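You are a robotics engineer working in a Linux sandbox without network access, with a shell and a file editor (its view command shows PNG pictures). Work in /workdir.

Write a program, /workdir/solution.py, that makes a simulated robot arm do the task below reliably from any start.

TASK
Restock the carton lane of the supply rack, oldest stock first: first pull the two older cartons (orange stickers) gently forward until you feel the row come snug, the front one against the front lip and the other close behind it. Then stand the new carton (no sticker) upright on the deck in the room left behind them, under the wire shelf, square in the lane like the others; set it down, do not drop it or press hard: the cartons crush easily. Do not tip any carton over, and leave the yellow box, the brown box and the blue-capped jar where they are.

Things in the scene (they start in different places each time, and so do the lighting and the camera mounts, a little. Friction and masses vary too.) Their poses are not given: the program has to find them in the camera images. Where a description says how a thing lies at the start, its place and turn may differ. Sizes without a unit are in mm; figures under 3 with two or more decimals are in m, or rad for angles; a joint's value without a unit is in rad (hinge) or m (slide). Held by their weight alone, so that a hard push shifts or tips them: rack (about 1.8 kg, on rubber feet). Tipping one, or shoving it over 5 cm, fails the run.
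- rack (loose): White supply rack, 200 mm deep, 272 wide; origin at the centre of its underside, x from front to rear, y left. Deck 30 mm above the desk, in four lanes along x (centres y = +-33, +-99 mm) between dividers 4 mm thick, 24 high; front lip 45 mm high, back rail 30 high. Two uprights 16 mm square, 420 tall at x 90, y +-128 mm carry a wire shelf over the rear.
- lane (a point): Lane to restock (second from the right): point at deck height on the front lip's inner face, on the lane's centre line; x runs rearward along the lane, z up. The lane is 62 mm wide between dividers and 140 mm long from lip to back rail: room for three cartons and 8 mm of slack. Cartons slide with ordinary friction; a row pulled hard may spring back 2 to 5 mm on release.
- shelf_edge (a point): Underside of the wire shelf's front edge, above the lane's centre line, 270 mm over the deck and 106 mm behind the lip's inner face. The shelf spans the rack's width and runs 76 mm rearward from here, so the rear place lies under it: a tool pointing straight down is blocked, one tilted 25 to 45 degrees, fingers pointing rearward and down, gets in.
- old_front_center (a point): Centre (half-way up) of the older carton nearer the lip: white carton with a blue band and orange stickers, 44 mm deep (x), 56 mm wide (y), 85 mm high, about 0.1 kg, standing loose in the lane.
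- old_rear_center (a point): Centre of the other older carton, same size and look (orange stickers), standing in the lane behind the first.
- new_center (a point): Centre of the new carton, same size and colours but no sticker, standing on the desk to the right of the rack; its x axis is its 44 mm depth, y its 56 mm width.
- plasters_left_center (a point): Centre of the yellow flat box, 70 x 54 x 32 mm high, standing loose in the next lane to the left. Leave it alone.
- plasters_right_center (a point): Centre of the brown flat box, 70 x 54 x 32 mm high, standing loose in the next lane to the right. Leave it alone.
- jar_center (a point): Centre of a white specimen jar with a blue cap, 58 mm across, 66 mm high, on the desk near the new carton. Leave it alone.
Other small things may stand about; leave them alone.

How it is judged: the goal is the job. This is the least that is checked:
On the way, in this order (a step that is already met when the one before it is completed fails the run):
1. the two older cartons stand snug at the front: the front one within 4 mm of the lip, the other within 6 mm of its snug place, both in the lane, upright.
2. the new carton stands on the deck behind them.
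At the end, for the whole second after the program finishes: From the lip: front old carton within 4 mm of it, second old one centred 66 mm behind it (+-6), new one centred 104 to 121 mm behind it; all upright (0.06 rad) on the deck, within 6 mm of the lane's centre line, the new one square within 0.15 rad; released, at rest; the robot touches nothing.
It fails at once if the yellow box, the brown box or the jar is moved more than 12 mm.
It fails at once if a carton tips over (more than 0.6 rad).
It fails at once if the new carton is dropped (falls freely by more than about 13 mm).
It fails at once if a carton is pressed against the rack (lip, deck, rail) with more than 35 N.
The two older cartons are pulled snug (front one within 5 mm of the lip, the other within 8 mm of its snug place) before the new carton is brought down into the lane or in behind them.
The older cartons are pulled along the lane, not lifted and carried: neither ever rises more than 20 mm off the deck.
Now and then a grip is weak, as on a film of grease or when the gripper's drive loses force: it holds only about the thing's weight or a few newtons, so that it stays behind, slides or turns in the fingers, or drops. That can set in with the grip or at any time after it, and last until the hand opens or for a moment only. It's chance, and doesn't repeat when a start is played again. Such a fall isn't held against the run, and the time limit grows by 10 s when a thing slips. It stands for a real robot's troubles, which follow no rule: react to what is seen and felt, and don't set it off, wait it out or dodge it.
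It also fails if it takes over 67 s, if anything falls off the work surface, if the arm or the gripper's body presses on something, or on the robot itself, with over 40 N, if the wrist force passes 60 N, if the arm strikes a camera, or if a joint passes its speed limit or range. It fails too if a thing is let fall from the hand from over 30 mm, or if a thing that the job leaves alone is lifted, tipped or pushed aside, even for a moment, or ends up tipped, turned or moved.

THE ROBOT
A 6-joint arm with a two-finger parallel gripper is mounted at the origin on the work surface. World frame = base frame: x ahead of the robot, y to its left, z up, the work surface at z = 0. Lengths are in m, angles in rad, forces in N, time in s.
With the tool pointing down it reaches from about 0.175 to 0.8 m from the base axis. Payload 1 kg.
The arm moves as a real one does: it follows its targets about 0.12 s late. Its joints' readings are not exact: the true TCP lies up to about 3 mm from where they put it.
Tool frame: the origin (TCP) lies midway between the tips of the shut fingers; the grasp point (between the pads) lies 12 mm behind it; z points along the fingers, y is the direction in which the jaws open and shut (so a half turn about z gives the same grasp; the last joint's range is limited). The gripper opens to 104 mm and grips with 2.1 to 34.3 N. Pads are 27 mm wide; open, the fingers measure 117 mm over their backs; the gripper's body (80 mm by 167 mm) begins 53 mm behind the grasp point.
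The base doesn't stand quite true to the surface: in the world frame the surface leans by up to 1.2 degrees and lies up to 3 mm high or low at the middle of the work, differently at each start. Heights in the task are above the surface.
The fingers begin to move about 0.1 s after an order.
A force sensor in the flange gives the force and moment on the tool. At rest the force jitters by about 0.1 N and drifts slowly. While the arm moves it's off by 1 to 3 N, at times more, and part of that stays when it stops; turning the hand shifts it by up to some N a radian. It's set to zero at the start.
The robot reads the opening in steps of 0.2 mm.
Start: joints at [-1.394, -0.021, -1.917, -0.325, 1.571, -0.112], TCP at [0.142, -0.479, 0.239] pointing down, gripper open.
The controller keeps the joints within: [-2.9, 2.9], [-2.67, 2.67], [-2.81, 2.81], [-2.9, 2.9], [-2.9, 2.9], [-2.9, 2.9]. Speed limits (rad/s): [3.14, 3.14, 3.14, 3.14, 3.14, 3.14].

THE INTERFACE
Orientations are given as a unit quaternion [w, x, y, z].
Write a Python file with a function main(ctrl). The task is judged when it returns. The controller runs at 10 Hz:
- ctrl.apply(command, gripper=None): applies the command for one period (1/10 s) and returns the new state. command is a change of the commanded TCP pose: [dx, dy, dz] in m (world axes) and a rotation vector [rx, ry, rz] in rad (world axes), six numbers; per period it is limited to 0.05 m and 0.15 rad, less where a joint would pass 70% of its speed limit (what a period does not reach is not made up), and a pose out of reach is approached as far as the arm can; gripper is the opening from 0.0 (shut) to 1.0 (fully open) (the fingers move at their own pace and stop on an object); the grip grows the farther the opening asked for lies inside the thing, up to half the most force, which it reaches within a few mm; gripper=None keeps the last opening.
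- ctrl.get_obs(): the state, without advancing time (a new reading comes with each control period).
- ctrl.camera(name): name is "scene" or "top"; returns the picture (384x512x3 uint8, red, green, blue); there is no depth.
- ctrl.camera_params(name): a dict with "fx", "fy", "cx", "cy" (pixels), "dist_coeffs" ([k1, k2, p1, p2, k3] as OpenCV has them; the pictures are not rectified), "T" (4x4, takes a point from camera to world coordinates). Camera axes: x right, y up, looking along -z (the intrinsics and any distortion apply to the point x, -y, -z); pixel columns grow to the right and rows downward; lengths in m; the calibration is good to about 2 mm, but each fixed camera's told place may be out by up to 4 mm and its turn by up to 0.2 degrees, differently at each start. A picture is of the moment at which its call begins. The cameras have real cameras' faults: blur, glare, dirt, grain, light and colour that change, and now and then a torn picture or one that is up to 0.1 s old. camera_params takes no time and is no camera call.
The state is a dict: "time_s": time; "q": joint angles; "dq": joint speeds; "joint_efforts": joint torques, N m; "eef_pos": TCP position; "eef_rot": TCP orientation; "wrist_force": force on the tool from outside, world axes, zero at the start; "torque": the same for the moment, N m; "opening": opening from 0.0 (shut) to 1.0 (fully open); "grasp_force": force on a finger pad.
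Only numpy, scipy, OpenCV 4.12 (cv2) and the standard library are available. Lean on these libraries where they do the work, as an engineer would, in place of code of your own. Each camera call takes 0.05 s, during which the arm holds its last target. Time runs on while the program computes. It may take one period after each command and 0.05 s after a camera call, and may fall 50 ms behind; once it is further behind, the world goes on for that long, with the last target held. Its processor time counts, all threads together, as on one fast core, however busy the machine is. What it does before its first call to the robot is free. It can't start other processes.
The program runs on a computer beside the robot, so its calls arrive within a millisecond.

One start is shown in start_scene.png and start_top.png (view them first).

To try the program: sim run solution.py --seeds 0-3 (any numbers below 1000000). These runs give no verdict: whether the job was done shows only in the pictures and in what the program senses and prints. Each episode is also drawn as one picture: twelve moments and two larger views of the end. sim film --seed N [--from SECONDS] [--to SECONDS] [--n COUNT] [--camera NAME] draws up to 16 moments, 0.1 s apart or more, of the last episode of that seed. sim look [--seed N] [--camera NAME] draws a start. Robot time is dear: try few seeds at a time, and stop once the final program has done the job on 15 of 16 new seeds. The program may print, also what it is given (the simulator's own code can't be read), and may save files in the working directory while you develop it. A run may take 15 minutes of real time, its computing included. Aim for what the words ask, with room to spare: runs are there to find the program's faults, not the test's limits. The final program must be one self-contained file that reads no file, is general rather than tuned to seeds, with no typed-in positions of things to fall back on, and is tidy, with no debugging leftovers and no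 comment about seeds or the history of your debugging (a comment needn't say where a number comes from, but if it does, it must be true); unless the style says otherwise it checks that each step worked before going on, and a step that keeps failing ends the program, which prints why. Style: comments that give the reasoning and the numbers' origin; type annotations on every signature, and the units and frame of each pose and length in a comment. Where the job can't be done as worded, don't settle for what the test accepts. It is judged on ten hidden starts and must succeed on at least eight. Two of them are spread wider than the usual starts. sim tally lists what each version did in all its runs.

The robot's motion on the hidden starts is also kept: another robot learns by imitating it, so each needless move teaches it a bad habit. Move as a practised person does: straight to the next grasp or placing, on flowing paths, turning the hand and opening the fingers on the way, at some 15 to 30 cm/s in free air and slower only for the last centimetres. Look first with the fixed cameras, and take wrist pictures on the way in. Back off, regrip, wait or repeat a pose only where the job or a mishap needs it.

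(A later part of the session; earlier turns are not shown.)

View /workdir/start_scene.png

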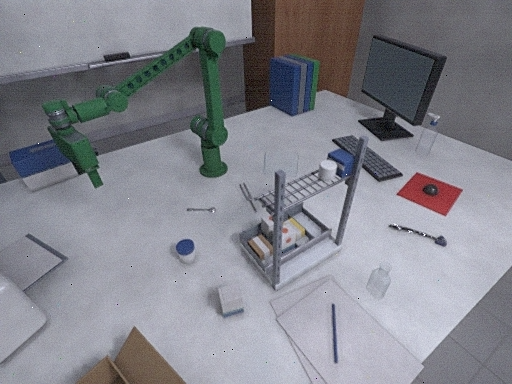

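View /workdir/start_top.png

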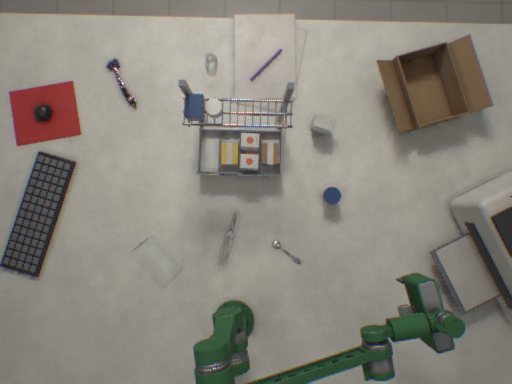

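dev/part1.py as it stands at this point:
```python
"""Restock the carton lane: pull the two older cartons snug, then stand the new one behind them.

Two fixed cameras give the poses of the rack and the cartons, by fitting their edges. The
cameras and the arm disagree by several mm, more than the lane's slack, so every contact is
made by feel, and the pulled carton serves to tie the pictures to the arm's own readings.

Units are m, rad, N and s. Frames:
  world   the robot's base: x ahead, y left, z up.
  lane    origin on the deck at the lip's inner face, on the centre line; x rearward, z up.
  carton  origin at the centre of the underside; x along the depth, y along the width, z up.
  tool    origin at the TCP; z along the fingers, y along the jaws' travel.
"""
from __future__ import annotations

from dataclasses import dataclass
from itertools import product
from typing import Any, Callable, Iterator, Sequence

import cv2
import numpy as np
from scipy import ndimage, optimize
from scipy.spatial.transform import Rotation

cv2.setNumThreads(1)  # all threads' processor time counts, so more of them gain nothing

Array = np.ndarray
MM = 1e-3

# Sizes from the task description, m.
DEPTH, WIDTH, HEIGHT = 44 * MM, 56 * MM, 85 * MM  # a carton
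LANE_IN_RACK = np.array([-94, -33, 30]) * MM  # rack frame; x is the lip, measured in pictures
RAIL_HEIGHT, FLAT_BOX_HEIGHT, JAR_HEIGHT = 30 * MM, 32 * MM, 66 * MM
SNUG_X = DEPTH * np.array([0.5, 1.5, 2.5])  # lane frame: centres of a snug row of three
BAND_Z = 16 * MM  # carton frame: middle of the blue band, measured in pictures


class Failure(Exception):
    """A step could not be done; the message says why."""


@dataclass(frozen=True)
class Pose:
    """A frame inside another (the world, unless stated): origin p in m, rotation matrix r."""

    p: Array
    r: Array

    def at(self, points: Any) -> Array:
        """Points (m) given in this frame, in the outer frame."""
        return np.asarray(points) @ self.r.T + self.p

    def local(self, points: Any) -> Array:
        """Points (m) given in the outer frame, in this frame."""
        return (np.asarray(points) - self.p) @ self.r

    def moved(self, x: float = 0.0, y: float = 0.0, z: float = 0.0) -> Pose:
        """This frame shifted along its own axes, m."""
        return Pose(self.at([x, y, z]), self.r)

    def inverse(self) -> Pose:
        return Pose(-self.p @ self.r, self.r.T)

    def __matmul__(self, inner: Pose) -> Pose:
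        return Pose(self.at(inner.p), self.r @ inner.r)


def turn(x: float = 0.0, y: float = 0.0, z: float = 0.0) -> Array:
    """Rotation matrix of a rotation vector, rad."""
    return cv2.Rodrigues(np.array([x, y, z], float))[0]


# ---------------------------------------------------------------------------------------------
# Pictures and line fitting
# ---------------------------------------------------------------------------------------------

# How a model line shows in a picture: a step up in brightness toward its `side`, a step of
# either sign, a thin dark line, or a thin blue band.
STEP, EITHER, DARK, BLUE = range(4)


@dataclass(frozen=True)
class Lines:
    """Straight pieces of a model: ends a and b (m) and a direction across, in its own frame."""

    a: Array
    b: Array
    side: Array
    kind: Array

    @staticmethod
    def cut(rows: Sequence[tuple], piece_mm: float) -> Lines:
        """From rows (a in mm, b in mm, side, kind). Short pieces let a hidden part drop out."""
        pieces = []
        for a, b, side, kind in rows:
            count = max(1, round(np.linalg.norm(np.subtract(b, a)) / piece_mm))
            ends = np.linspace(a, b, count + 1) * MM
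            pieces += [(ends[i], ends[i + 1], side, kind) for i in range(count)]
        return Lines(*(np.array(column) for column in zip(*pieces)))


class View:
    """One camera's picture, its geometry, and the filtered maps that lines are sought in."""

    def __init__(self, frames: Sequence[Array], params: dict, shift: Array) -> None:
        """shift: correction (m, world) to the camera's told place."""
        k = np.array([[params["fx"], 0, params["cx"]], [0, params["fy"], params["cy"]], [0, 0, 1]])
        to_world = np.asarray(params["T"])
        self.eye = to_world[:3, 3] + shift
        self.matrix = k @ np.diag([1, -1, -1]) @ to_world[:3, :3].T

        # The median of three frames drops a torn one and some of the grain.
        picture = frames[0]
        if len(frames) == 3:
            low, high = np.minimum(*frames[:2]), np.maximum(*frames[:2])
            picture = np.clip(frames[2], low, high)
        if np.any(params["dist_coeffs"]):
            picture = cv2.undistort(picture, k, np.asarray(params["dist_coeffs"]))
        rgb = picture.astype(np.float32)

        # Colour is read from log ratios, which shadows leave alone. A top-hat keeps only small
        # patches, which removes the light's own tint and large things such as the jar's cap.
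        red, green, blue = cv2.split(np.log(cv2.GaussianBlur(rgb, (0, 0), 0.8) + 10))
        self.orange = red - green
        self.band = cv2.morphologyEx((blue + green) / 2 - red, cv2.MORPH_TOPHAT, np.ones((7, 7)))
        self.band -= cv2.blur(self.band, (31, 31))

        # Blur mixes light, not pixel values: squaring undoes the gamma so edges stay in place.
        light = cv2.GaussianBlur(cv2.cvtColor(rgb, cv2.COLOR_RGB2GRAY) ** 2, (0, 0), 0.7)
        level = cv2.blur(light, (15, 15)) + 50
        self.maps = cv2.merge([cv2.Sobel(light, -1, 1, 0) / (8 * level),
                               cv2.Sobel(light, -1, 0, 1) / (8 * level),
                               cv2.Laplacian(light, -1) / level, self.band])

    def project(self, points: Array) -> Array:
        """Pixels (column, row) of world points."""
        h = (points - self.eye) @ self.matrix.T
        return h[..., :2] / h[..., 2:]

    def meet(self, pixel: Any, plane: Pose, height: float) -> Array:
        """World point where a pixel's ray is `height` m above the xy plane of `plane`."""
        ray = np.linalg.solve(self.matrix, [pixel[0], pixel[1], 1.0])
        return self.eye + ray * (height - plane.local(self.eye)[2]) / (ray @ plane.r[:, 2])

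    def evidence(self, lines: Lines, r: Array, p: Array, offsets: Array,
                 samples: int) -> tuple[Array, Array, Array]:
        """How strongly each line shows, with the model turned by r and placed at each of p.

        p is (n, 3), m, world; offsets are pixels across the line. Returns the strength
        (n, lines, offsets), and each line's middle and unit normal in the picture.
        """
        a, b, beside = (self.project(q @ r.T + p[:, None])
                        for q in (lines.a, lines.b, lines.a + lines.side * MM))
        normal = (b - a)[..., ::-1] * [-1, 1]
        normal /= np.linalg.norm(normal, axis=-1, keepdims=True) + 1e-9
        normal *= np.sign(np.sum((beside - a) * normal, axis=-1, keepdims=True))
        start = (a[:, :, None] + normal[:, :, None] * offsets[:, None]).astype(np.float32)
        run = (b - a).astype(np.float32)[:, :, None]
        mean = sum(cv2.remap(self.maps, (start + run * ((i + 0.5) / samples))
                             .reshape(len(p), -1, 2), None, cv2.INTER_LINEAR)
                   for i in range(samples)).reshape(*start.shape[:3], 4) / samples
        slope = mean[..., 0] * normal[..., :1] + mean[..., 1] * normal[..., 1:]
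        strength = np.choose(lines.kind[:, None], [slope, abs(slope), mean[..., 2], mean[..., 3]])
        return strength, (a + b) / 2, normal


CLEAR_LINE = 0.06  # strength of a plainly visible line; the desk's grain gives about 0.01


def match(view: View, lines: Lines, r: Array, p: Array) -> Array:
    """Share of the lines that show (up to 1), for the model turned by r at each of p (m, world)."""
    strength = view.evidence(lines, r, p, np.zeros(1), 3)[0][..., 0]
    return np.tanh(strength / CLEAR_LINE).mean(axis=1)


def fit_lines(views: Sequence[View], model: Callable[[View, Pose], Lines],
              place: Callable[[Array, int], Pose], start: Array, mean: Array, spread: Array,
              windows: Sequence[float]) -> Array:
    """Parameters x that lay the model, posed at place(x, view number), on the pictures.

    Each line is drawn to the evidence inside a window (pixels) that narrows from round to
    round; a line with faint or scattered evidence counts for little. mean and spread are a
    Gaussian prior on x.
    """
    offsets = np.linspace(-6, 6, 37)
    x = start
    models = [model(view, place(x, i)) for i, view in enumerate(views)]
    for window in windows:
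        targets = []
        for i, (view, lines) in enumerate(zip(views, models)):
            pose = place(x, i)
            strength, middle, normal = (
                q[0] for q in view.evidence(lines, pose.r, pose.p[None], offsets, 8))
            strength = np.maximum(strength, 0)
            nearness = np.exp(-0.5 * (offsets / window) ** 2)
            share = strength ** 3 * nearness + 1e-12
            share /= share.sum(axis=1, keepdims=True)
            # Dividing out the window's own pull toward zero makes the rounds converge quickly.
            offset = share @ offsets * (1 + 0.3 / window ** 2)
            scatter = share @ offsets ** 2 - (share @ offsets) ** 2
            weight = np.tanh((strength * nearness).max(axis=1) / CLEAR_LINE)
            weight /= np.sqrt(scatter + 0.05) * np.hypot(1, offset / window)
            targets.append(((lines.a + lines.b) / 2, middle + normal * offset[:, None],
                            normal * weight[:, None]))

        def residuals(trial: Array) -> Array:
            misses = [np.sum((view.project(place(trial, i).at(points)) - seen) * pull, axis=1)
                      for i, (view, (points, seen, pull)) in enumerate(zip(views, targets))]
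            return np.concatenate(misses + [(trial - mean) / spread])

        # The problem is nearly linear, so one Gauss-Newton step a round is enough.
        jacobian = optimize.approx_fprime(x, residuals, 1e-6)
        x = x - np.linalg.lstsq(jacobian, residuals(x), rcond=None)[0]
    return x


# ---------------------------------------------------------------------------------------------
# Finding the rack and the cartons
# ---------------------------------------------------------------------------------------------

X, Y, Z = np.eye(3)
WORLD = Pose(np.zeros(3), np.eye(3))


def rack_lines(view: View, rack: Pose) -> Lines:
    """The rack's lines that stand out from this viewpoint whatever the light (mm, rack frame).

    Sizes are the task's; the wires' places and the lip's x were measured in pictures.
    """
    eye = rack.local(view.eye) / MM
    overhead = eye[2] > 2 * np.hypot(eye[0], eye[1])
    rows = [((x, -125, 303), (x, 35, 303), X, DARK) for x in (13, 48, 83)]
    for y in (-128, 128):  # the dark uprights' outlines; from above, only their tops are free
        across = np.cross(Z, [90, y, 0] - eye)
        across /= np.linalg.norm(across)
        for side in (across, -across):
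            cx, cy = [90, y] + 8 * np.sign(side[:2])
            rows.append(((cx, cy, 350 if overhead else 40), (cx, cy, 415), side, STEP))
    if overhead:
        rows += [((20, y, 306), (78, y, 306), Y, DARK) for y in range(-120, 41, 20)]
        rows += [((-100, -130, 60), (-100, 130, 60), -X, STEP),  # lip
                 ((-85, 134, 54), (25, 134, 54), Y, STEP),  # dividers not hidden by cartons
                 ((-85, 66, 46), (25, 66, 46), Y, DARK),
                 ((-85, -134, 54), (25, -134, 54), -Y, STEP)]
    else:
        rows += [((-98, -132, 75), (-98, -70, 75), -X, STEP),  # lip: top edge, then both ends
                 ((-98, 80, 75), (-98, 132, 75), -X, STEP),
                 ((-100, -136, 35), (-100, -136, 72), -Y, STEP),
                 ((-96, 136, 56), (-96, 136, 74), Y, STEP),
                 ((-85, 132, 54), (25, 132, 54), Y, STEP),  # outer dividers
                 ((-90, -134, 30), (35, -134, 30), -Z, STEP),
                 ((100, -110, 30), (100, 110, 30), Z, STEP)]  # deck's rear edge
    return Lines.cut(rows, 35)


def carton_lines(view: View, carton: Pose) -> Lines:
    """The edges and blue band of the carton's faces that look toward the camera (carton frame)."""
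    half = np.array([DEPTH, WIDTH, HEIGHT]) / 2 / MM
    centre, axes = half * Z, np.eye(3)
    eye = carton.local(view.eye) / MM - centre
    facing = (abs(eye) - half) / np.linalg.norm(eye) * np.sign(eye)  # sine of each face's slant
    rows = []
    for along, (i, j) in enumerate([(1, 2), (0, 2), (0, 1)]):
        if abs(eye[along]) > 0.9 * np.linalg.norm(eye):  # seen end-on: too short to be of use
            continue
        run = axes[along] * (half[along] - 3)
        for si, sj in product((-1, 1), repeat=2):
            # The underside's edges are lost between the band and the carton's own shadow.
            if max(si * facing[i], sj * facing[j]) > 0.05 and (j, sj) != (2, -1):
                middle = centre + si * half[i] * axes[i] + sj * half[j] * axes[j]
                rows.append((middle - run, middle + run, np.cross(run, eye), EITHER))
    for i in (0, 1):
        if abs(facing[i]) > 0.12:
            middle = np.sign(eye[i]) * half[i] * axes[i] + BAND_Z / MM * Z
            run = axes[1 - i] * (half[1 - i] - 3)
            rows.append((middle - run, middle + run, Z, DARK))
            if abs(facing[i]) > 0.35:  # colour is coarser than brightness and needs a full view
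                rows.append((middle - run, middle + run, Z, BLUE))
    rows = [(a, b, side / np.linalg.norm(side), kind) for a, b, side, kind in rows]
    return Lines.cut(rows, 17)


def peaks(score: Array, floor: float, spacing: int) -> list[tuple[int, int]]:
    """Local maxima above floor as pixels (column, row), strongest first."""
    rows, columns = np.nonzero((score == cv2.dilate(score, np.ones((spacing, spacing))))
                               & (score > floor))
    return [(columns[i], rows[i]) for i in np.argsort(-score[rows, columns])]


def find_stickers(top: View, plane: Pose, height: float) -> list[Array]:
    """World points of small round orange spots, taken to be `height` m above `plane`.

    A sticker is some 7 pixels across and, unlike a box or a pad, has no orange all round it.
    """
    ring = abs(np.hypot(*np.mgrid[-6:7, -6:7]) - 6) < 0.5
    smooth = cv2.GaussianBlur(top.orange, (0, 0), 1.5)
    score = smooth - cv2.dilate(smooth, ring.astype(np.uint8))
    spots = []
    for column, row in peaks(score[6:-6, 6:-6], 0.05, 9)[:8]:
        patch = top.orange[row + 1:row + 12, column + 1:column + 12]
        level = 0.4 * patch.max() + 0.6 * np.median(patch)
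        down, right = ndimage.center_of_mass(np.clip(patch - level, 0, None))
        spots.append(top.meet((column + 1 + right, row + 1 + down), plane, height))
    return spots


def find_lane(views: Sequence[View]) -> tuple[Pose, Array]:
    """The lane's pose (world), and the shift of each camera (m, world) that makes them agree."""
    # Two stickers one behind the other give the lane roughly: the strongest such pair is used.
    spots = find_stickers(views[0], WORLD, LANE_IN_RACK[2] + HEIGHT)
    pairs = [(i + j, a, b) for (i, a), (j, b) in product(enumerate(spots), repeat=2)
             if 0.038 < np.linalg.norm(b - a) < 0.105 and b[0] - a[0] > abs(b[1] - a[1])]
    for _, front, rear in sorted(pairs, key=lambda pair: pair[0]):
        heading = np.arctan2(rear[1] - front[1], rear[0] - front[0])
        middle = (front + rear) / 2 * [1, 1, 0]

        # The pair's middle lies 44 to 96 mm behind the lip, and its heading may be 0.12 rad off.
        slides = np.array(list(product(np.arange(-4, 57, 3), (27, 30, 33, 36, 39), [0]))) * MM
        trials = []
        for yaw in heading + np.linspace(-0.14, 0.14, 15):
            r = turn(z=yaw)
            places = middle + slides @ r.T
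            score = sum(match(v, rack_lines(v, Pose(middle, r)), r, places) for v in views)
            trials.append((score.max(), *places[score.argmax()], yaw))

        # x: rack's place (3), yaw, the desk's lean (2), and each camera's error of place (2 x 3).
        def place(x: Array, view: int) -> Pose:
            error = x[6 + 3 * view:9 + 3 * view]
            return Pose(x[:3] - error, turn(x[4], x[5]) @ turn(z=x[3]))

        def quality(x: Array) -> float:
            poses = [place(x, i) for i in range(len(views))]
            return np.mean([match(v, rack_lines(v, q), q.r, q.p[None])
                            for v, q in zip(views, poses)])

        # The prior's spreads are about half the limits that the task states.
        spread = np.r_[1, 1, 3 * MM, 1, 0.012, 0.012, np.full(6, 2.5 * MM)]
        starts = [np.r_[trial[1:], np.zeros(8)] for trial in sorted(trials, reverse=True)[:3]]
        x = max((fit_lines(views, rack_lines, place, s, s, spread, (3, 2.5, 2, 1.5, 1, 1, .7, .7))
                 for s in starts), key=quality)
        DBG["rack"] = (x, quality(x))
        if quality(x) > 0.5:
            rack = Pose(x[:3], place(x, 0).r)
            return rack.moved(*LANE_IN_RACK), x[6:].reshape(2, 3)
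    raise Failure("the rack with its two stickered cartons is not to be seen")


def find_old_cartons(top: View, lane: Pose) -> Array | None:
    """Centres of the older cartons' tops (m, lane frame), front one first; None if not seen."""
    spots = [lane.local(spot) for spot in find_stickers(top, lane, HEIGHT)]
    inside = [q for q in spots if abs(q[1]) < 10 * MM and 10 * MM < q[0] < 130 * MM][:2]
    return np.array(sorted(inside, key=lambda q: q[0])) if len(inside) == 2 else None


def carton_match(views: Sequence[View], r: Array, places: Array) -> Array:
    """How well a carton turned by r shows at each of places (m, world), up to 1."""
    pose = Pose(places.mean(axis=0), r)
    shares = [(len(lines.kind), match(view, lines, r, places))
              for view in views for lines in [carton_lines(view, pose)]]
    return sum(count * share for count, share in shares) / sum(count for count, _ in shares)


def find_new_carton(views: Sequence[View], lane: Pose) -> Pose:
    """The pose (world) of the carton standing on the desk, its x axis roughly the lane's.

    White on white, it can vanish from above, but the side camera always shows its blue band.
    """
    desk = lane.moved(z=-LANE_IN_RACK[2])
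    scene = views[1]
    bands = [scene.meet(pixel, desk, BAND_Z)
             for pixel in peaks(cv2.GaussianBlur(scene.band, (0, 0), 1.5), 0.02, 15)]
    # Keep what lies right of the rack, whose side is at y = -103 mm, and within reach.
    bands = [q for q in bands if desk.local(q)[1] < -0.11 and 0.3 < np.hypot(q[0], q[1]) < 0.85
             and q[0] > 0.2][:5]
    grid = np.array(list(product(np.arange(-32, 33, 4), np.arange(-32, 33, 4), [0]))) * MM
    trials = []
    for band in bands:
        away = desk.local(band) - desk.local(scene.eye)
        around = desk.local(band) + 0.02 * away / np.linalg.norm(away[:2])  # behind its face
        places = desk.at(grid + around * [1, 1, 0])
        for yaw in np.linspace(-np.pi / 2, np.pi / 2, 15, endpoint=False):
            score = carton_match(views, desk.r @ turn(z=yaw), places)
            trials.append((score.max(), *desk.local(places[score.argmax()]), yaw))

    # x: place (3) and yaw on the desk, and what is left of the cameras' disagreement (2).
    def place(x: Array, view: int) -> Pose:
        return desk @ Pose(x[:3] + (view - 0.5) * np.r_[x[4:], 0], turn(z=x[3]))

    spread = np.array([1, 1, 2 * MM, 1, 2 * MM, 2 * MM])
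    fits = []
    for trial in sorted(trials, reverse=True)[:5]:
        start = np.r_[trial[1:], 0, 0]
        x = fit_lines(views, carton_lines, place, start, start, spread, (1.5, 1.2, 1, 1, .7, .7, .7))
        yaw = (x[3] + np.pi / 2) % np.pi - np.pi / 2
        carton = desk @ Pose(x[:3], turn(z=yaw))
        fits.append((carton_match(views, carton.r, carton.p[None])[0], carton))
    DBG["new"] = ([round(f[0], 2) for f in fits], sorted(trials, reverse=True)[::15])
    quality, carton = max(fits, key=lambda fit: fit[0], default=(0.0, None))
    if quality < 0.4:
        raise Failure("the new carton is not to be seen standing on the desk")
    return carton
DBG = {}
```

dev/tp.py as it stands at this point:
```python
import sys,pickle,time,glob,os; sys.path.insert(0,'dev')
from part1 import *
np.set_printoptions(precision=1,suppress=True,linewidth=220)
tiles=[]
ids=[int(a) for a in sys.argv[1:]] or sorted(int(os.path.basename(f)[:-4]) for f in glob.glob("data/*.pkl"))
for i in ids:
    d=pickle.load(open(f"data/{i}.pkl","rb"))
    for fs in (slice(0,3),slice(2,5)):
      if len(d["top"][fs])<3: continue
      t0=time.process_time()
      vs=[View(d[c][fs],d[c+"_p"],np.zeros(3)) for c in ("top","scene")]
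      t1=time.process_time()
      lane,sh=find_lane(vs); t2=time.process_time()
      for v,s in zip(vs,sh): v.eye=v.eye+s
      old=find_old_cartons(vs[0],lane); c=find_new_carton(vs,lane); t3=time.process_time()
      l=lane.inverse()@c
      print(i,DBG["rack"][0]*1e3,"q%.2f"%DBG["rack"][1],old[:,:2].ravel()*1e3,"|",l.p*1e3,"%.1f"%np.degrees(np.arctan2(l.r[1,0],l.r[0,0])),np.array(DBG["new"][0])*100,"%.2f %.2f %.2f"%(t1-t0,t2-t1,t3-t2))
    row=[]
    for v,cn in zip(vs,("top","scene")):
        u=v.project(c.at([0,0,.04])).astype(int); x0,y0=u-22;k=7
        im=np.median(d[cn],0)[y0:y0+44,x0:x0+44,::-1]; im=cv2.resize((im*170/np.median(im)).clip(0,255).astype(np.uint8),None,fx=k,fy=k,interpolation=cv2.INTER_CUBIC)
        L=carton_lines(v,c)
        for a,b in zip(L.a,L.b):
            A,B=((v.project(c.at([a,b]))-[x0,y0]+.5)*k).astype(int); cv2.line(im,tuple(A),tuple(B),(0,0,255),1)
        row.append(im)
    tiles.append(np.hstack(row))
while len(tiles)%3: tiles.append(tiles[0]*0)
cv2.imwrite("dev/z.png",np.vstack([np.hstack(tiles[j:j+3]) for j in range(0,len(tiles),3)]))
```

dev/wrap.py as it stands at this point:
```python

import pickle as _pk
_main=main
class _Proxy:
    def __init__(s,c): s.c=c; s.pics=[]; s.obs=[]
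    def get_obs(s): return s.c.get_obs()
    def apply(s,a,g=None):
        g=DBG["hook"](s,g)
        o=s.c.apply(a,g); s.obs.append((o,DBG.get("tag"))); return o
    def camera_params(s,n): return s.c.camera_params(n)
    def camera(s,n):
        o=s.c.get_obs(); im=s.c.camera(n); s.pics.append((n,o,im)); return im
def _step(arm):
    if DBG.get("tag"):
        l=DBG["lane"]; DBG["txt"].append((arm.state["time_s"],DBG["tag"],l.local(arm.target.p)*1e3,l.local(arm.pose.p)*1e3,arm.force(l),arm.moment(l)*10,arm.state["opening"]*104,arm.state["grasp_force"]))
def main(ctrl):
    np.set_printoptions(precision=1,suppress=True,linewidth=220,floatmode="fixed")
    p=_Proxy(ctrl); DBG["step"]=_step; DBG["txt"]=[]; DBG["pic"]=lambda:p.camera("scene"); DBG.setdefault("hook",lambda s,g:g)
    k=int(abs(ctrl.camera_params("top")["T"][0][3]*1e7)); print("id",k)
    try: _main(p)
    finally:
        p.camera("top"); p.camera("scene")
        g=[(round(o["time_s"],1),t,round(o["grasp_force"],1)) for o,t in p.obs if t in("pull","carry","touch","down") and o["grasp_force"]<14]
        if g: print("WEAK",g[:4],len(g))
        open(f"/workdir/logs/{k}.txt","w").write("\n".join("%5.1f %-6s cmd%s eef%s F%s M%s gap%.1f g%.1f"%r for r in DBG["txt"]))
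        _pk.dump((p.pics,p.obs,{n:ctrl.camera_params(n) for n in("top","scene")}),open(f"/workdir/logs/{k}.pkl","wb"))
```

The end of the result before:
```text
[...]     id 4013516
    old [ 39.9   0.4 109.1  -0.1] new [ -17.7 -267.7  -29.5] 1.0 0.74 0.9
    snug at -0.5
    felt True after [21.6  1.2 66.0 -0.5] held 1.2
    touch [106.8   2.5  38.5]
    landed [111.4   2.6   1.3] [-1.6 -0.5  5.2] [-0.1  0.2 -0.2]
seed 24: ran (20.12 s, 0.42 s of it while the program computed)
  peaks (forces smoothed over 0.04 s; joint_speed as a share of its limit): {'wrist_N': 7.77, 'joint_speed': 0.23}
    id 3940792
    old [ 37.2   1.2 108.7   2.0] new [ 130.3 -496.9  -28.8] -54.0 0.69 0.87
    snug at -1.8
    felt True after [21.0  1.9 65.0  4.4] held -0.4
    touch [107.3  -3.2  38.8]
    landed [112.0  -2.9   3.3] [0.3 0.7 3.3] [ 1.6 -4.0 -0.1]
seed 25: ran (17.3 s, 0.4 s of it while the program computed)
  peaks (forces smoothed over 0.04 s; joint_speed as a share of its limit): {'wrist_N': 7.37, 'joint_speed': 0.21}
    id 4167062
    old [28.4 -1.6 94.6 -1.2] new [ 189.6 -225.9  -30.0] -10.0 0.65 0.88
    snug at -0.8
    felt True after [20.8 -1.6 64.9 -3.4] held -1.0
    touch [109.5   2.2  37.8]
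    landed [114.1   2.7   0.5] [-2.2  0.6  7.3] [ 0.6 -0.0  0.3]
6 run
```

```bash
cd /workdir; cat > dev/conv.py <<'E'
import sys,pickle
for a in sys.argv[1:]:
    s,k=a.split(":"); pics,obs,P=pickle.load(open(f"logs/{k}.pkl","rb"))
    d={n:[p[2] for p in pics[:6] if p[0]==n] for n in P}; d.update({n+"_p":P[n] for n in P}); d["after"]=pics[6][2]
    pickle.dump(d,open(f"data/{s}.pkl","wb"))
E
python3 dev/conv.py 20:4041326 21:4435083 22:4043971 23:4013516 24:3940792 25:4167062
cat > dev/v4.py <<'E'
import sys,pickle; sys.path.insert(0,'dev')
from part1 import *
np.set_printoptions(precision=1,suppress=True,linewidth=220)
rows=[]
for i in sys.argv[1:]:
    d=pickle.load(open(f"data/{i}.pkl","rb"))
    vs=[View(d[c][:3],d[c+"_p"],np.zeros(3)) for c in ("top","scene")]
    lane,sh=find_lane(vs); rack=lane.moved(*-LANE_IN_RACK); row=[]; print(DBG["rack"][0]*1e3)
    for v,s,cn in zip(vs,sh,("top","scene")):
        v.eye=v.eye+s; k=5
        x0,y0=v.project(rack.at([0,-.04,.16])).astype(int)-[110,75]
        im=np.median(d[cn],0)[y0:y0+170,x0:x0+200,::-1]; im=cv2.resize((im*170/np.median(im)).clip(0,255).astype(np.uint8),None,fx=k,fy=k,interpolation=cv2.INTER_CUBIC)
        L=rack_lines(v,rack)
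        for a,b in zip(L.a,L.b):
            A,B=((v.project(rack.at([a,b]))-[x0,y0]+.5)*k).astype(int); cv2.line(im,tuple(A),tuple(B),(0,0,255),1)
        row.append(im)
    rows.append(np.hstack(row))
cv2.imwrite("dev/z.png",np.vstack(rows))
E
python3 dev/v4.py 21 24; grep -E "down|pull" logs/3940792.txt | cut -c1-130
```

View /workdir/dev/z.png

```text
[ 596.7   84.8   -1.7 -121.    -4.5   14.5   -2.1   -1.8    1.1    2.1    1.8    0.1]
[500.4 141.5  -1.7  28.3  18.3 -10.2  -0.5  -0.5  -2.    0.5   0.5   3.2]
  5.2 pull   cmd[111.8   2.0  58.1] eef[118.1  -0.2  58.8] F[ 0.5  0.0 -0.0] M[-1.0 -1.0  0.0] gap55.9 g17.1
  5.3 pull   cmd[106.8   2.0  58.1] eef[114.8   0.0  58.8] F[ 2.4 -1.3 -0.0] M[-3.1 -2.6 -0.8] gap55.9 g17.1
  5.4 pull   cmd[101.8   1.9  58.1] eef[109.8   0.0  58.8] F[ 2.0 -2.2 -0.3] M[-4.1 -3.4 -1.3] gap55.9 g17.1
  5.5 pull   cmd[96.8  1.5 58.1] eef[104.5   0.1  58.8] F[ 1.9 -2.5 -0.4] M[-4.7 -3.7 -1.8] gap55.9 g17.1
  5.6 pull   cmd[91.8  1.0 58.1] eef[99.2  0.0 58.7] F[ 2.7 -2.4  0.5] M[-4.7 -3.5 -1.7] gap55.9 g17.1
  5.7 pull   cmd[87.1  0.6 58.1] eef[94.1  0.0 58.7] F[ 2.2 -2.7  0.7] M[-5.1 -3.8 -1.4] gap55.9 g17.1
  5.8 pull   cmd[83.8 -0.1 58.1] eef[89.5 -0.0 58.7] F[ 3.2 -1.4 -0.5] M[-4.7 -3.9 -1.2] gap55.9 g17.2
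  5.9 pull   cmd[81.6 -0.1 58.1] eef[85.9 -0.0 58.7] F[ 2.1 -1.5  0.5] M[-4.5 -3.7 -0.9] gap55.9 g17.2
  6.0 pull   cmd[80.3 -0.2 58.1] eef[83.4 -0.1 58.7] F[ 2.6 -2.5  0.2] M[-4.3 -4.0 -0.5] gap55.9 g17.2
  6.1 pull   cmd[79.1 -0.8 58.1] eef[81.8 -0.1 58.7] F[ 2.3 -2.8  0.4] M[-3.9 -3.8 -0.5] gap55.9 g17.3
  6.2 pull   cmd[77.9 -1.4 58.1] eef[80.5 -0.1 58.7] F[ 2.1 -2.5  0.5] M[-3.4 -3.8 -0.4] gap55.9 g17.3
  6.3 pull   cmd[76.7 -1.9 58.1] eef[79.2 -0.2 58.7] F[ 1.7 -1.3  0.7] M[-2.0 -3.9 -0.1] gap55.9 g17.3
  6.4 pull   cmd[75.5 -1.9 58.1] eef[78.0 -0.3 58.8] F[ 2.0 -1.1  1.2] M[-0.7 -3.8  0.4] gap55.9 g17.3
  6.5 pull   cmd[74.3 -1.9 58.1] eef[76.7 -0.3 58.7] F[ 2.1 -0.5  1.2] M[-0.5 -3.7  0.2] gap55.9 g17.3
  6.6 pull   cmd[73.1 -1.9 58.1] eef[75.6 -0.1 58.7] F[ 4.6 -0.0 -0.3] M[-0.4 -6.1  0.5] gap55.9 g18.3
  6.7 pull   cmd[71.9 -1.9 58.1] eef[74.5 -0.2 58.8] F[ 3.9  0.1 -0.1] M[ 0.3 -6.0  0.8] gap55.9 g17.9
  6.8 pull   cmd[70.7 -1.9 58.1] eef[73.9 -0.4 59.0] F[ 8.8  0.5 -3.6] M[  2.4 -13.2   1.5] gap55.9 g18.8
 16.2 down   cmd[116.7  -4.7  96.4] eef[114.9  -3.5  99.4] F[-1.3 -0.4  0.1] M[-0.2 -0.5 -0.0] gap55.9 g17.1
 16.3 down   cmd[116.7  -4.7  93.4] eef[115.8  -3.5  96.7] F[-0.5  0.4 -1.4] M[-0.3 -0.3 -0.0] gap55.9 g17.2
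 16.4 down   cmd[116.7  -4.7  90.4] eef[116.3  -3.5  93.9] F[-1.1 -0.0 -1.1] M[-0.2 -0.1 -0.1] gap55.9 g17.2
 16.5 down   cmd[116.7  -4.7  87.4] eef[116.6  -3.5  90.9] F[-1.3 -0.1  0.3] M[ 0.0 -0.1  0.0] gap55.9 g17.1
 16.6 down   cmd[116.7  -4.7  84.4] eef[116.8  -3.6  87.9] F[-1.1 -0.0 -0.4] M[-0.3 -0.1 -0.3] gap55.9 g17.1
 16.7 down   cmd[116.7  -4.7  81.4] eef[116.9  -3.6  85.0] F[-1.5  0.1  0.5] M[-0.1 -0.1  0.0] gap55.9 g17.1
 16.8 down   cmd[116.7  -4.7  78.4] eef[117.0  -3.7  82.0] F[-0.6 -0.1 -0.2] M[-0.1 -0.1 -0.0] gap55.9 g17.2
 16.9 down   cmd[116.7  -4.7  75.4] eef[117.0  -3.7  79.0] F[-1.2 -0.5  0.1] M[ 0.0  0.2 -0.1] gap55.9 g17.1
 17.0 down   cmd[116.7  -4.7  72.4] eef[117.1  -3.8  76.0] F[-0.5  0.3 -0.4] M[-0.1 -0.0 -0.0] gap55.9 g17.1
 17.1 down   cmd[116.7  -4.7  69.4] eef[117.1  -3.8  73.0] F[-1.0  0.3 -0.5] M[-0.0 -0.1 -0.1] gap55.9 g17.1
 17.2 down   cmd[116.7  -4.7  67.4] eef[117.0  -3.8  70.2] F[-1.0  0.3 -0.5] M[-0.2 -0.2 -0.1] gap55.9 g17.2
 17.3 down   cmd[116.7  -4.7  66.2] eef[117.1  -3.7  68.2] F[-1.0  0.0  0.4] M[ 0.1 -0.4  0.2] gap55.9 g17.3
 17.4 down   cmd[116.7  -4.7  65.0] eef[117.4  -3.6  67.2] F[-1.0 -0.3  0.1] M[ 0.3 -1.0 -0.1] gap55.9 g17.5
 17.5 down   cmd[116.7  -4.7  63.8] eef[117.7  -3.5  66.4] F[-0.5  0.1  1.2] M[ 0.5 -1.7 -0.2] gap55.9 g17.7
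 17.6 down   cmd[116.7  -4.7  62.6] eef[117.9  -3.4  65.6] F[-0.2  0.6  2.0] M[ 0.9 -2.9 -0.3] gap55.9 g18.0
 17.7 down   cmd[116.7  -4.7  61.4] eef[118.2  -3.3  64.7] F[0.3 0.7 3.3] M[ 1.6 -4.0 -0.1] gap55.9 g18.4
```

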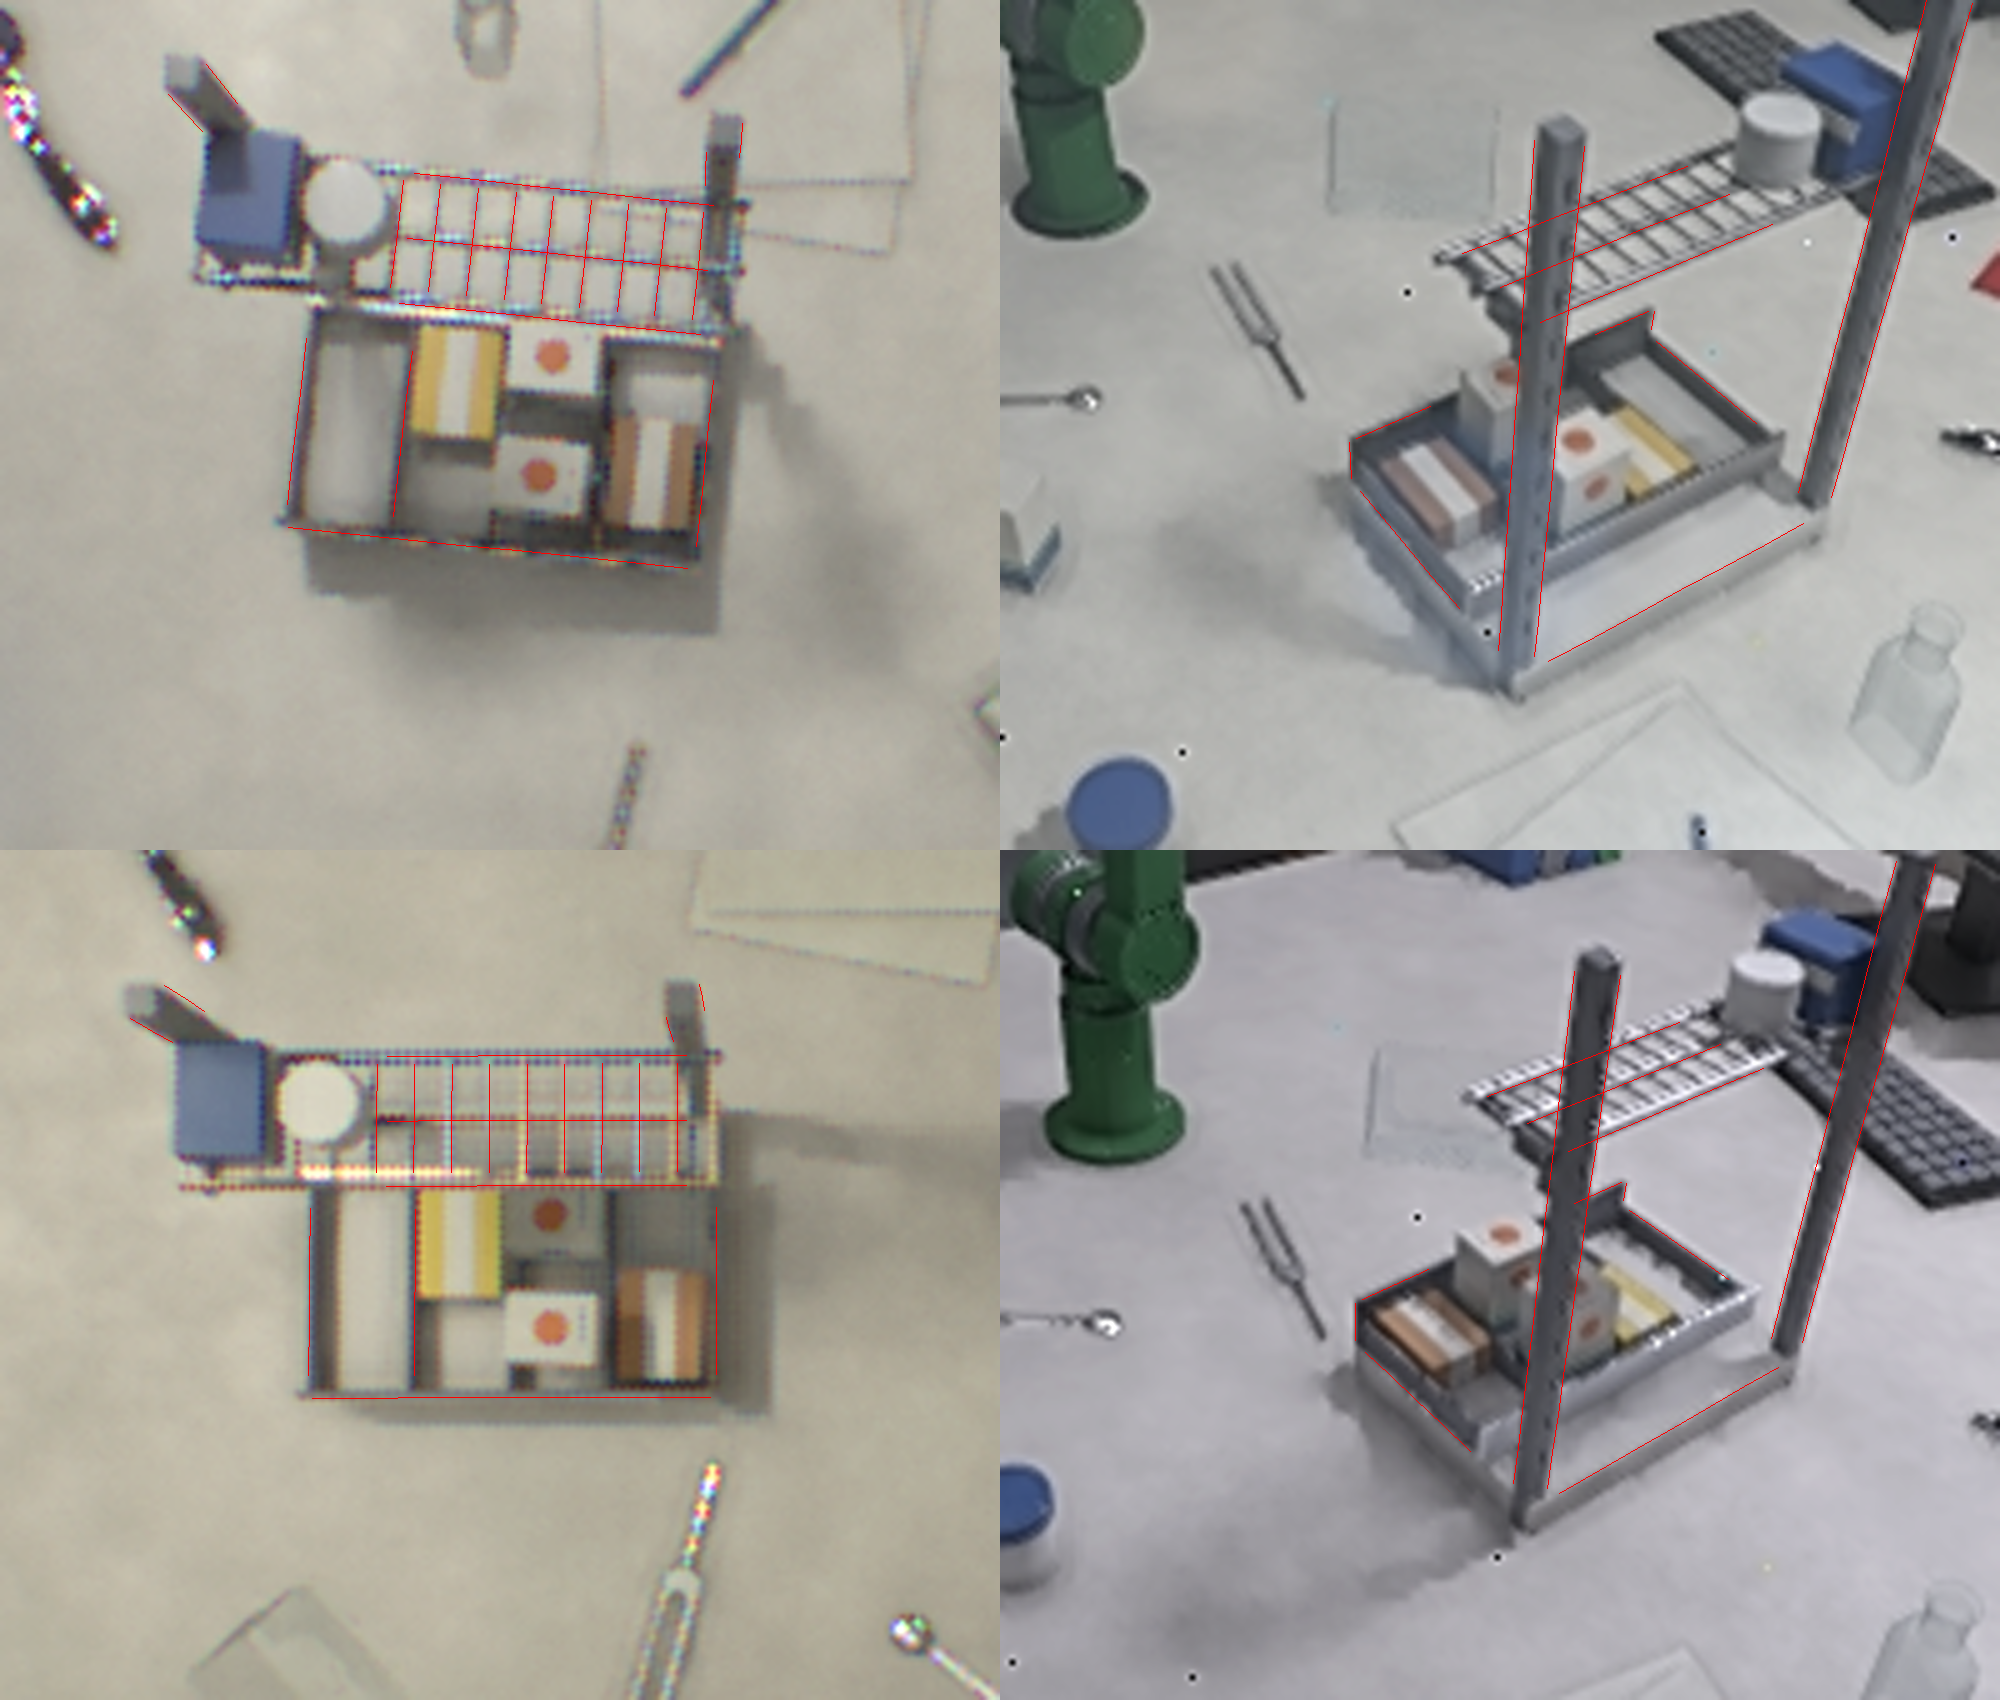

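```bash
cd /workdir; python3 - <<'E'
s=open('dev/part1.py').read()
s=s.replace('''# either sign, a thin dark line, or a thin blue band.
STEP, EITHER, DARK, BLUE = range(4)''','''# either sign, a thin dark line, a thin line that is dark or glints, or a thin blue band.
STEP, EITHER, DARK, THIN, BLUE = range(5)''')
s=s.replace('''        strength = np.choose(lines.kind[:, None], [slope, abs(slope), mean[..., 2], mean[..., 3]])
''','''        ridge, band = mean[..., 2], mean[..., 3]
        strength = np.choose(lines.kind[:, None], [slope, abs(slope), ridge, abs(ridge), band])
''')
s=s.replace("(78, y, 306), Y, DARK)","(78, y, 306), Y, THIN)")
a=s.index("def carton_match"); 
s=s[:a]+'''def carton_match(views: Sequence[View], r: Array, places: Array) -> Array:
    """How well a carton turned by r shows at each of places (m, world), up to 1."""
    pose = Pose(places.mean(axis=0), r)
    shares = [(len(lines.kind), match(view, lines, r, places))
              for view in views for lines in [carton_lines(view, pose)]]
    return sum(count * share for count, share in shares) / sum(count for count, _ in shares)


def clutter(views: Sequence[View], carton: Pose) -> float:
    """Share of a carton's top (pose: world) that shows edges. Clutter fits any outline fairly
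    well, but only a real carton has a plain top."""
    top = HEIGHT / MM
    rows = [((-10, y, top), (10, y, top), Y, EITHER) for y in (-12, -4, 4, 12)]
    rows += [((x, -14, top), (x, 14, top), X, EITHER) for x in (-8, 0, 8)]
    lines = Lines.cut(rows, 10)
    return float(np.mean([match(view, lines, carton.r, carton.p[None]) for view in views]))


def find_new_carton(views: Sequence[View], lane: Pose) -> Pose:
    """The pose (world) of the carton standing on the desk, its x axis roughly the lane's.

    White on white, it can vanish from above, but the side camera shows its blue band.
    """
    desk = lane.moved(z=-LANE_IN_RACK[2])
    scene = views[1]
    grid = np.array(list(product(np.arange(-32, 33, 4), np.arange(-32, 33, 4), [0]))) * MM
    searches = []
    for pixel in peaks(cv2.GaussianBlur(scene.band, (0, 0), 1.5), 0.02, 15):
        band = desk.local(scene.meet(pixel, desk, BAND_Z))
        away = (band - desk.local(scene.eye)) * [1, 1, 0]
        centre = band * [1, 1, 0] + DEPTH / 2 * away / np.linalg.norm(away)
        x, y, _ = desk.at(centre)
        # It stands within reach and right of the rack, whose side is at y = -103 mm.
        if centre[1] < -0.12 and x > 0.15 and 0.3 < np.hypot(x, y) < 0.85:
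            searches.append(desk.at(centre + grid))

    # x: place (3) and yaw on the desk, and what is left of the cameras' disagreement (2).
    def place(x: Array, view: int) -> Pose:
        return desk @ Pose(x[:3] + (view - 0.5) * np.r_[x[4:], 0], turn(z=x[3]))

    spread = np.array([1, 1, 2 * MM, 1, 2 * MM, 2 * MM])
    fits = []
    for places in searches[:6]:
        trials = []
        for yaw in np.linspace(-np.pi / 2, np.pi / 2, 15, endpoint=False):
            score = carton_match(views, desk.r @ turn(z=yaw), places)
            trials.append((score.max(), *desk.local(places[score.argmax()]), yaw))
        for trial in sorted(trials, reverse=True)[:4]:
            start = np.r_[trial[1:], 0, 0]
            x = fit_lines(views, carton_lines, place, start, spread, (1.5, 1.2, 1, 1, .7, .7, .7))
            carton = desk @ Pose(x[:3], turn(z=(x[3] + np.pi / 2) % np.pi - np.pi / 2))
            quality = carton_match(views, carton.r, carton.p[None])[0] - clutter(views, carton) / 2
            fits.append((quality, carton))
    DBG["new"] = ([round(max(f[0] for f in fits[i:i+4]), 2) for i in range(0,len(fits),4)], 0)
    quality, carton = max(fits, key=lambda fit: fit[0], default=(0.0, WORLD))
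    if quality < 0.5:
        raise Failure("the new carton is not to be seen standing on the desk")
    return carton
DBG = {}
'''
s=s.replace("start: Array, mean: Array, spread: Array,","start: Array, spread: Array,").replace("(trial - mean) / spread","(trial - start) / spread").replace("place, s, s, spread","place, s, spread")
s=s.replace('''counts for little. mean and spread are a
    Gaussian prior on x.''','''counts for little. spread is the standard
    deviation of a prior on x about start.''')
open('dev/part1.py','w').write(s)
t=open('dev/tp.py').read()
t=t.replace("(slice(0,3),slice(2,5))","(slice(0,3),)")
t=t.replace("      l=lane.inverse()@c\n","      l=lane.inverse()@c\n      if 'after' in d: old=np.r_[old,find_old_cartons(View([d['after']],d['top_p'],sh[0]),lane)]\n").replace('DBG["rack"][0]*1e3','DBG["rack"][0][:6]*1e3')
open('dev/tp.py','w').write(t)
E
python3 - <<'E'
import pickle
for s,k in ((3,3850626),(7,3737307),(9,4150936),(6,4449449),(4,4054233)):
    d=pickle.load(open(f"/workdir/data/{s}.pkl","rb")); d["after"]=pickle.load(open(f"/workdir/logs/{k}.pkl","rb"))[0][6][2]; pickle.dump(d,open(f"/workdir/data/{s}.pkl","wb"))
E
OPENBLAS_NUM_THREADS=1 python3 dev/tp.py
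cat > dev/t5.py <<'E'
import sys,pickle; sys.path.insert(0,'dev')
from part1 import *
np.set_printoptions(precision=1,suppress=True,linewidth=220)
for k in (3850626,3737307,4150936,4054233,4041326,4043971,4013516,3940792,4167062,4449449,4291702):
    pics,obs,P=pickle.load(open(f"logs/{k}.pkl","rb"))
    vs=[View([p[2] for p in pics[:6] if p[0]==n],P[n],np.zeros(3)) for n in("top","scene")]
    lane,sh=find_lane(vs); out=[]
    for sel in ([-2,-1],[-1],[-3]):
        v=[View([pics[j][2]],P[pics[j][0]],sh[int(pics[j][0]=="scene")]) for j in sel]
        g=np.array(list(product(np.arange(106,127,2),np.arange(-6,7,2),np.arange(-4,45,2))))*MM
        sc=carton_match(v,lane.r,lane.at(g)); lo=g[:,2]<7*MM
        out.append(f"{g[sc.argmax()]*1e3} lo {sc[lo].max():.2f} hi {sc[g[:,2]>13*MM].max():.2f}")
    print(k,*out,sep=" | ")
E
python3 dev/t5.py
```

```text
0 [ 577.3   20.5    2.1 -150.6    9.3    0.4] q0.90 [ 43.1   0.7 105.4   1.5] | [  25.8 -392.2  -30.5] -8.3 [86. 86. 52. 26. 20. 30.] 0.02 0.12 0.57
1 [586.6 260.9  -5.4 181.    3.3  19.4] q0.89 [ 31.1  -0.6 101.8  -1.2] | [-129.8 -534.   -31.5] -27.9 [30. 88. 38.  9. 32. 58.] 0.01 0.13 0.58
2 [ 577.7   48.1   -0.9 -118.9   14.5   -3. ] q0.87 [39.2  0.1 99.2 -0.2] | [  20.7 -245.4  -29.9] 1.1 [19. 75. 28. 27. 29.] 0.01 0.12 0.48
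3 [584.5 115.4  -4.9  55.7   9.6 -19.4] q0.81 [ 30.8  -0.4 109.7  -1.3  21.4  -0.2  66.1  -3.2] | [ 143.4 -279.5  -28.5] -17.7 [32. 39. 32. 85. 25.] 0.01 0.12 0.49
4 [ 587.6   29.3    0.9 -120.8   -1.6   11.2] q0.80 [ 37.1  -0.1 109.8  -0.1  23.4  -1.4  67.7  -2.1] | [ 132.  -389.6  -31.7] -52.0 [24. 85. 49. 28.] 0.01 0.12 0.36
5 [511.3  94.7  -1.8 -52.7  18.3   2.4] q0.90 [30.1  0.  93.3  1.2] | [ 179.  -423.5  -29.9] -41.5 [19. 80. 38. 80. 39. 21.] 0.01 0.12 0.56
6 [552.5  83.5   1.3 -15.8   1.3  13.5] q0.84 [ 41.8   1.  105.1  -1.1  23.1  -0.4  69.2  -2.3] | [ -46.6 -305.2  -31.9] -24.1 [22. 77. 15. 55. 35.] 0.01 0.12 0.50
7 [615.3  75.2  -0.2 -74.   14.4 -11.2] q0.88 [ 34.8   0.5 111.5   0.1  21.7   0.6  65.8  -3. ] | [-113.3 -310.6  -29. ] -30.7 [80. 31. 31.  6. 55. 23.] 0.01 0.13 0.59
8 [602.4 247.3  -4.5 125.6  -0.    7.3] q0.79 [40.6 -0.4 92.3 -0.9] | [-201.4 -557.5  -30.3] -48.5 [27. 26. 71. 27. 50. 21.] 0.01 0.12 0.58
9 [517.3 -35.2  -3.5 119.2  -6.2  10.7] q0.85 [41.   0.6 92.9  0.1 21.8  1.  65.6  2.5] | [ 146.9 -185.   -30.2] 0.7 [40. 85. 15.] 0.01 0.12 0.30
10 [ 541.3  -26.3   -0.7 -100.6    7.9   11.9] q0.86 [ 35.8  -0.4 100.2   1.3] | [ 137.3 -295.6  -31.4] -0.5 [21. 89. 37. 23. 38.] 0.01 0.13 0.52
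11 [ 518.   191.4   -3.  -139.    -4.3   -4.4] q0.70 [ 31.6   1.4 113.2   0.5] | [ 224.8 -569.8  -30.1] -36.9 [36. 27. 24. 82. 82. 16.] 0.01 0.12 0.60
20 [588.9 137.7  -2.2  27.1 -15.  -16.3] q0.86 [ 37.3  -1.8 109.6  -0.5  21.8  -0.8  65.7  -2.6] | [-130.2 -340.8  -28.9] -48.8 [26. 72. 29. 25.] 0.01 0.13 0.40
21 [ 596.8   85.    -2.3 -120.8   -4.5   14.7] q0.88 [ 39.5   0.7 115.4   0.2  21.9   0.7  65.7   1.8] | [ -87.  -333.   -28.6] -49.4 [70. 32. 28. 30.  8. 31.] 0.01 0.13 0.62
22 [634.1 111.8  -6.7  78.4  -0.3   8. ] q0.85 [37.   0.8 93.9 -0.6 21.9  1.  67.1 -0.2] | [ 104.7 -284.1  -28.9] -30.0 [24. 33. 11. 78.] 0.01 0.13 0.42
23 [ 574.5   49.4   -1.5 -116.3  -11.6   -8.7] q0.74 [ 39.7   0.4 109.1  -0.   21.5   1.3  65.9  -0.5] | [ -17.8 -267.8  -29.6] 1.3 [86. 28. 30. 36. 54.  8.] 0.01 0.13 0.58
24 [500.6 141.9  -2.2  27.9  15.6 -10.5] q0.80 [ 36.6   0.  108.2   0.9  20.4   0.7  64.5   3.2] | [ 130.6 -497.4  -29.3] -53.9 [15. 84. 31. 31. 84. 14.] 0.01 0.14 0.61
25 [541.1 -71.5  -5.7 -24.5  -6.3  10.8] q0.68 [28.4 -1.8 94.6 -1.4 20.7 -1.9 64.9 -3.6] | [ 189.7 -225.5  -29.8] -12.0 [82. 82. 25. 30. 20.] 0.01 0.12 0.47
3850626 | [116.   0.  14.] lo 0.78 hi 0.83 | [118.  -2.  16.] lo 0.77 hi 0.78 | [112.   4.  36.] lo 0.72 hi 0.86
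3737307 | [118.   0.  22.] lo 0.67 hi 0.79 | [116.   2.  18.] lo 0.71 hi 0.73 | [118.   2.  40.] lo 0.64 hi 0.80
4150936 | [106.   4.   0.] lo 0.82 hi 0.81 | [106.   4.   0.] lo 0.78 hi 0.76 | [112.   6.  36.] lo 0.65 hi 0.86
4054233 | [112.   0.   6.] lo 0.82 hi 0.77 | [106.   4.  -2.] lo 0.77 hi 0.74 | [116.   6.  44.] lo 0.67 hi 0.89
4041326 | [116.  -2.  16.] lo 0.79 hi 0.83 | [108.   0.   2.] lo 0.79 hi 0.78 | [118.   4.  44.] lo 0.68 hi 0.85
4043971 | [124.  -6.  30.] lo 0.71 hi 0.75 | [120.  -6.  22.] lo 0.75 hi 0.78 | [116.   4.  42.] lo 0.71 hi 0.85
4013516 | [110.   2.   6.] lo 0.77 hi 0.75 | [108.   4.   4.] lo 0.71 hi 0.69 | [118.   6.  36.] lo 0.59 hi 0.90
3940792 | [108.   4.   2.] lo 0.75 hi 0.71 | [106.   6.   0.] lo 0.71 hi 0.69 | [114.  -2.  44.] lo 0.63 hi 0.79
4167062 | [110.   0.   4.] lo 0.80 hi 0.78 | [114.  -6.  10.] lo 0.74 hi 0.73 | [108.   6.  28.] lo 0.67 hi 0.93
4449449 | [112.  -4.   6.] lo 0.73 hi 0.69 | [108.   2.  -2.] lo 0.69 hi 0.67 | [114.   4.  34.] lo 0.61 hi 0.80
4291702 | [114.  -2.  10.] lo 0.73 hi 0.78 | [116.  -4.  16.] lo 0.76 hi 0.78 | [114.   2.  42.] lo 0.74 hi 0.82
```

```bash
cd /workdir; cat > dev/t5.py <<'E'
import sys,pickle; sys.path.insert(0,'dev')
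from part1 import *
np.set_printoptions(precision=0,suppress=True,linewidth=220)
for k in (3850626,3737307,4150936,4054233,4041326,4043971,4013516,3940792,4167062,4449449,4291702):
    pics,obs,P=pickle.load(open(f"logs/{k}.pkl","rb"))
    vs=[View([p[2] for p in pics[:6] if p[0]==n],P[n],np.zeros(3)) for n in("top","scene")]
    lane,sh=find_lane(vs); out=[]
    for j in (-1,-3):
        v=View([pics[j][2]],P["scene"],sh[1])
        L=Lines.cut([((136,-24,0),(136,24,0),Z,BLUE)],8); zs=np.arange(20,76,4)
        e=v.evidence(L,lane.r,lane.at(np.outer(zs*MM,Z)),np.zeros(1),3)[0][...,0]
        out.append(np.sort(e,1)[:,-3:].mean(1)*1000)
    print(k,*out,sep=" | ")
E
python3 dev/t5.py
```

```text
3850626 | [12. 10.  9.  8.  8.  6.  4.  2. -0. -2. -2. -3. -3. -3.] | [ 1. -1. -3. -2.  4. 14. 23. 33. 45. 55. 59. 54. 43. 31.]
3737307 | [14. 20. 22. 16.  6. -1. -4. -4. -5. -5. -6. -6. -6. -6.] | [ -9.  -9.  -6.  -0.  10.  29.  58.  88. 105.  94.  67.  37.  14.   2.]
4150936 | [ 8. 10.  9.  9.  8.  5.  1. -1. -2. -3. -4. -4. -4. -4.] | [ -5.  -7. -10. -10.  -3.  11.  29.  50.  74.  88.  84.  68.  46.  27.]
4054233 | [ 3.  9. 12. 11.  7.  4.  1.  0. -0. -1. -2. -3. -3. -3.] | [-7. -6. -5. -6. -8. -8. -5.  7. 27. 51. 73. 74. 58. 35.]
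4041326 | [ 1.  2.  2.  1. -1. -3. -5. -6. -6. -6. -7. -7. -7. -7.] | [-8. -9. -9. -5.  5. 19. 36. 53. 67. 71. 63. 46. 28. 13.]
4043971 | [13. 13. 11.  8.  3. -0. -2. -3. -3. -4. -4. -3. -1.  0.] | [-1. -3. -4. -4. -1.  6. 17. 29. 39. 43. 39. 28. 15.  7.]
4013516 | [11. 21. 27. 22.  7. -2. -4. -4. -4. -4. -4. -3. -3. -3.] | [-13. -10.  -9. -10.  -1.  27.  75. 125. 147. 131.  85.  41.   8. -11.]
3940792 | [ 5. 11. 15. 13.  8.  2. -2. -4. -6. -7. -6.  0.  9. 19.] | [-4. -3. -2. -2. -0.  8. 24. 45. 65. 71. 59. 42. 27. 15.]
4167062 | [ 6.  6.  3. -2. -4. -4. -4. -4. -3. -3. -3. -4. -4. -3.] | [ -9. -10. -11. -12.  -9.   4.  31.  70. 108. 119.  96.  55.  15.  -6.]
4449449 | [16. 11.  4. -2. -6. -7. -7. -7. -7. -6. -5. -2.  1.  1.] | [-3. -6. -9. -5.  5. 18. 33. 49. 63. 66. 58. 41. 25. 10.]
4291702 | [7. 7. 5. 4. 4. 3. 3. 2. 3. 5. 7. 9. 9. 9.] | [ -6.  -6.  -7.  -8.  -7.  -5.   0.  10.  19.  22.  17.   8.  -3. -12.]
```

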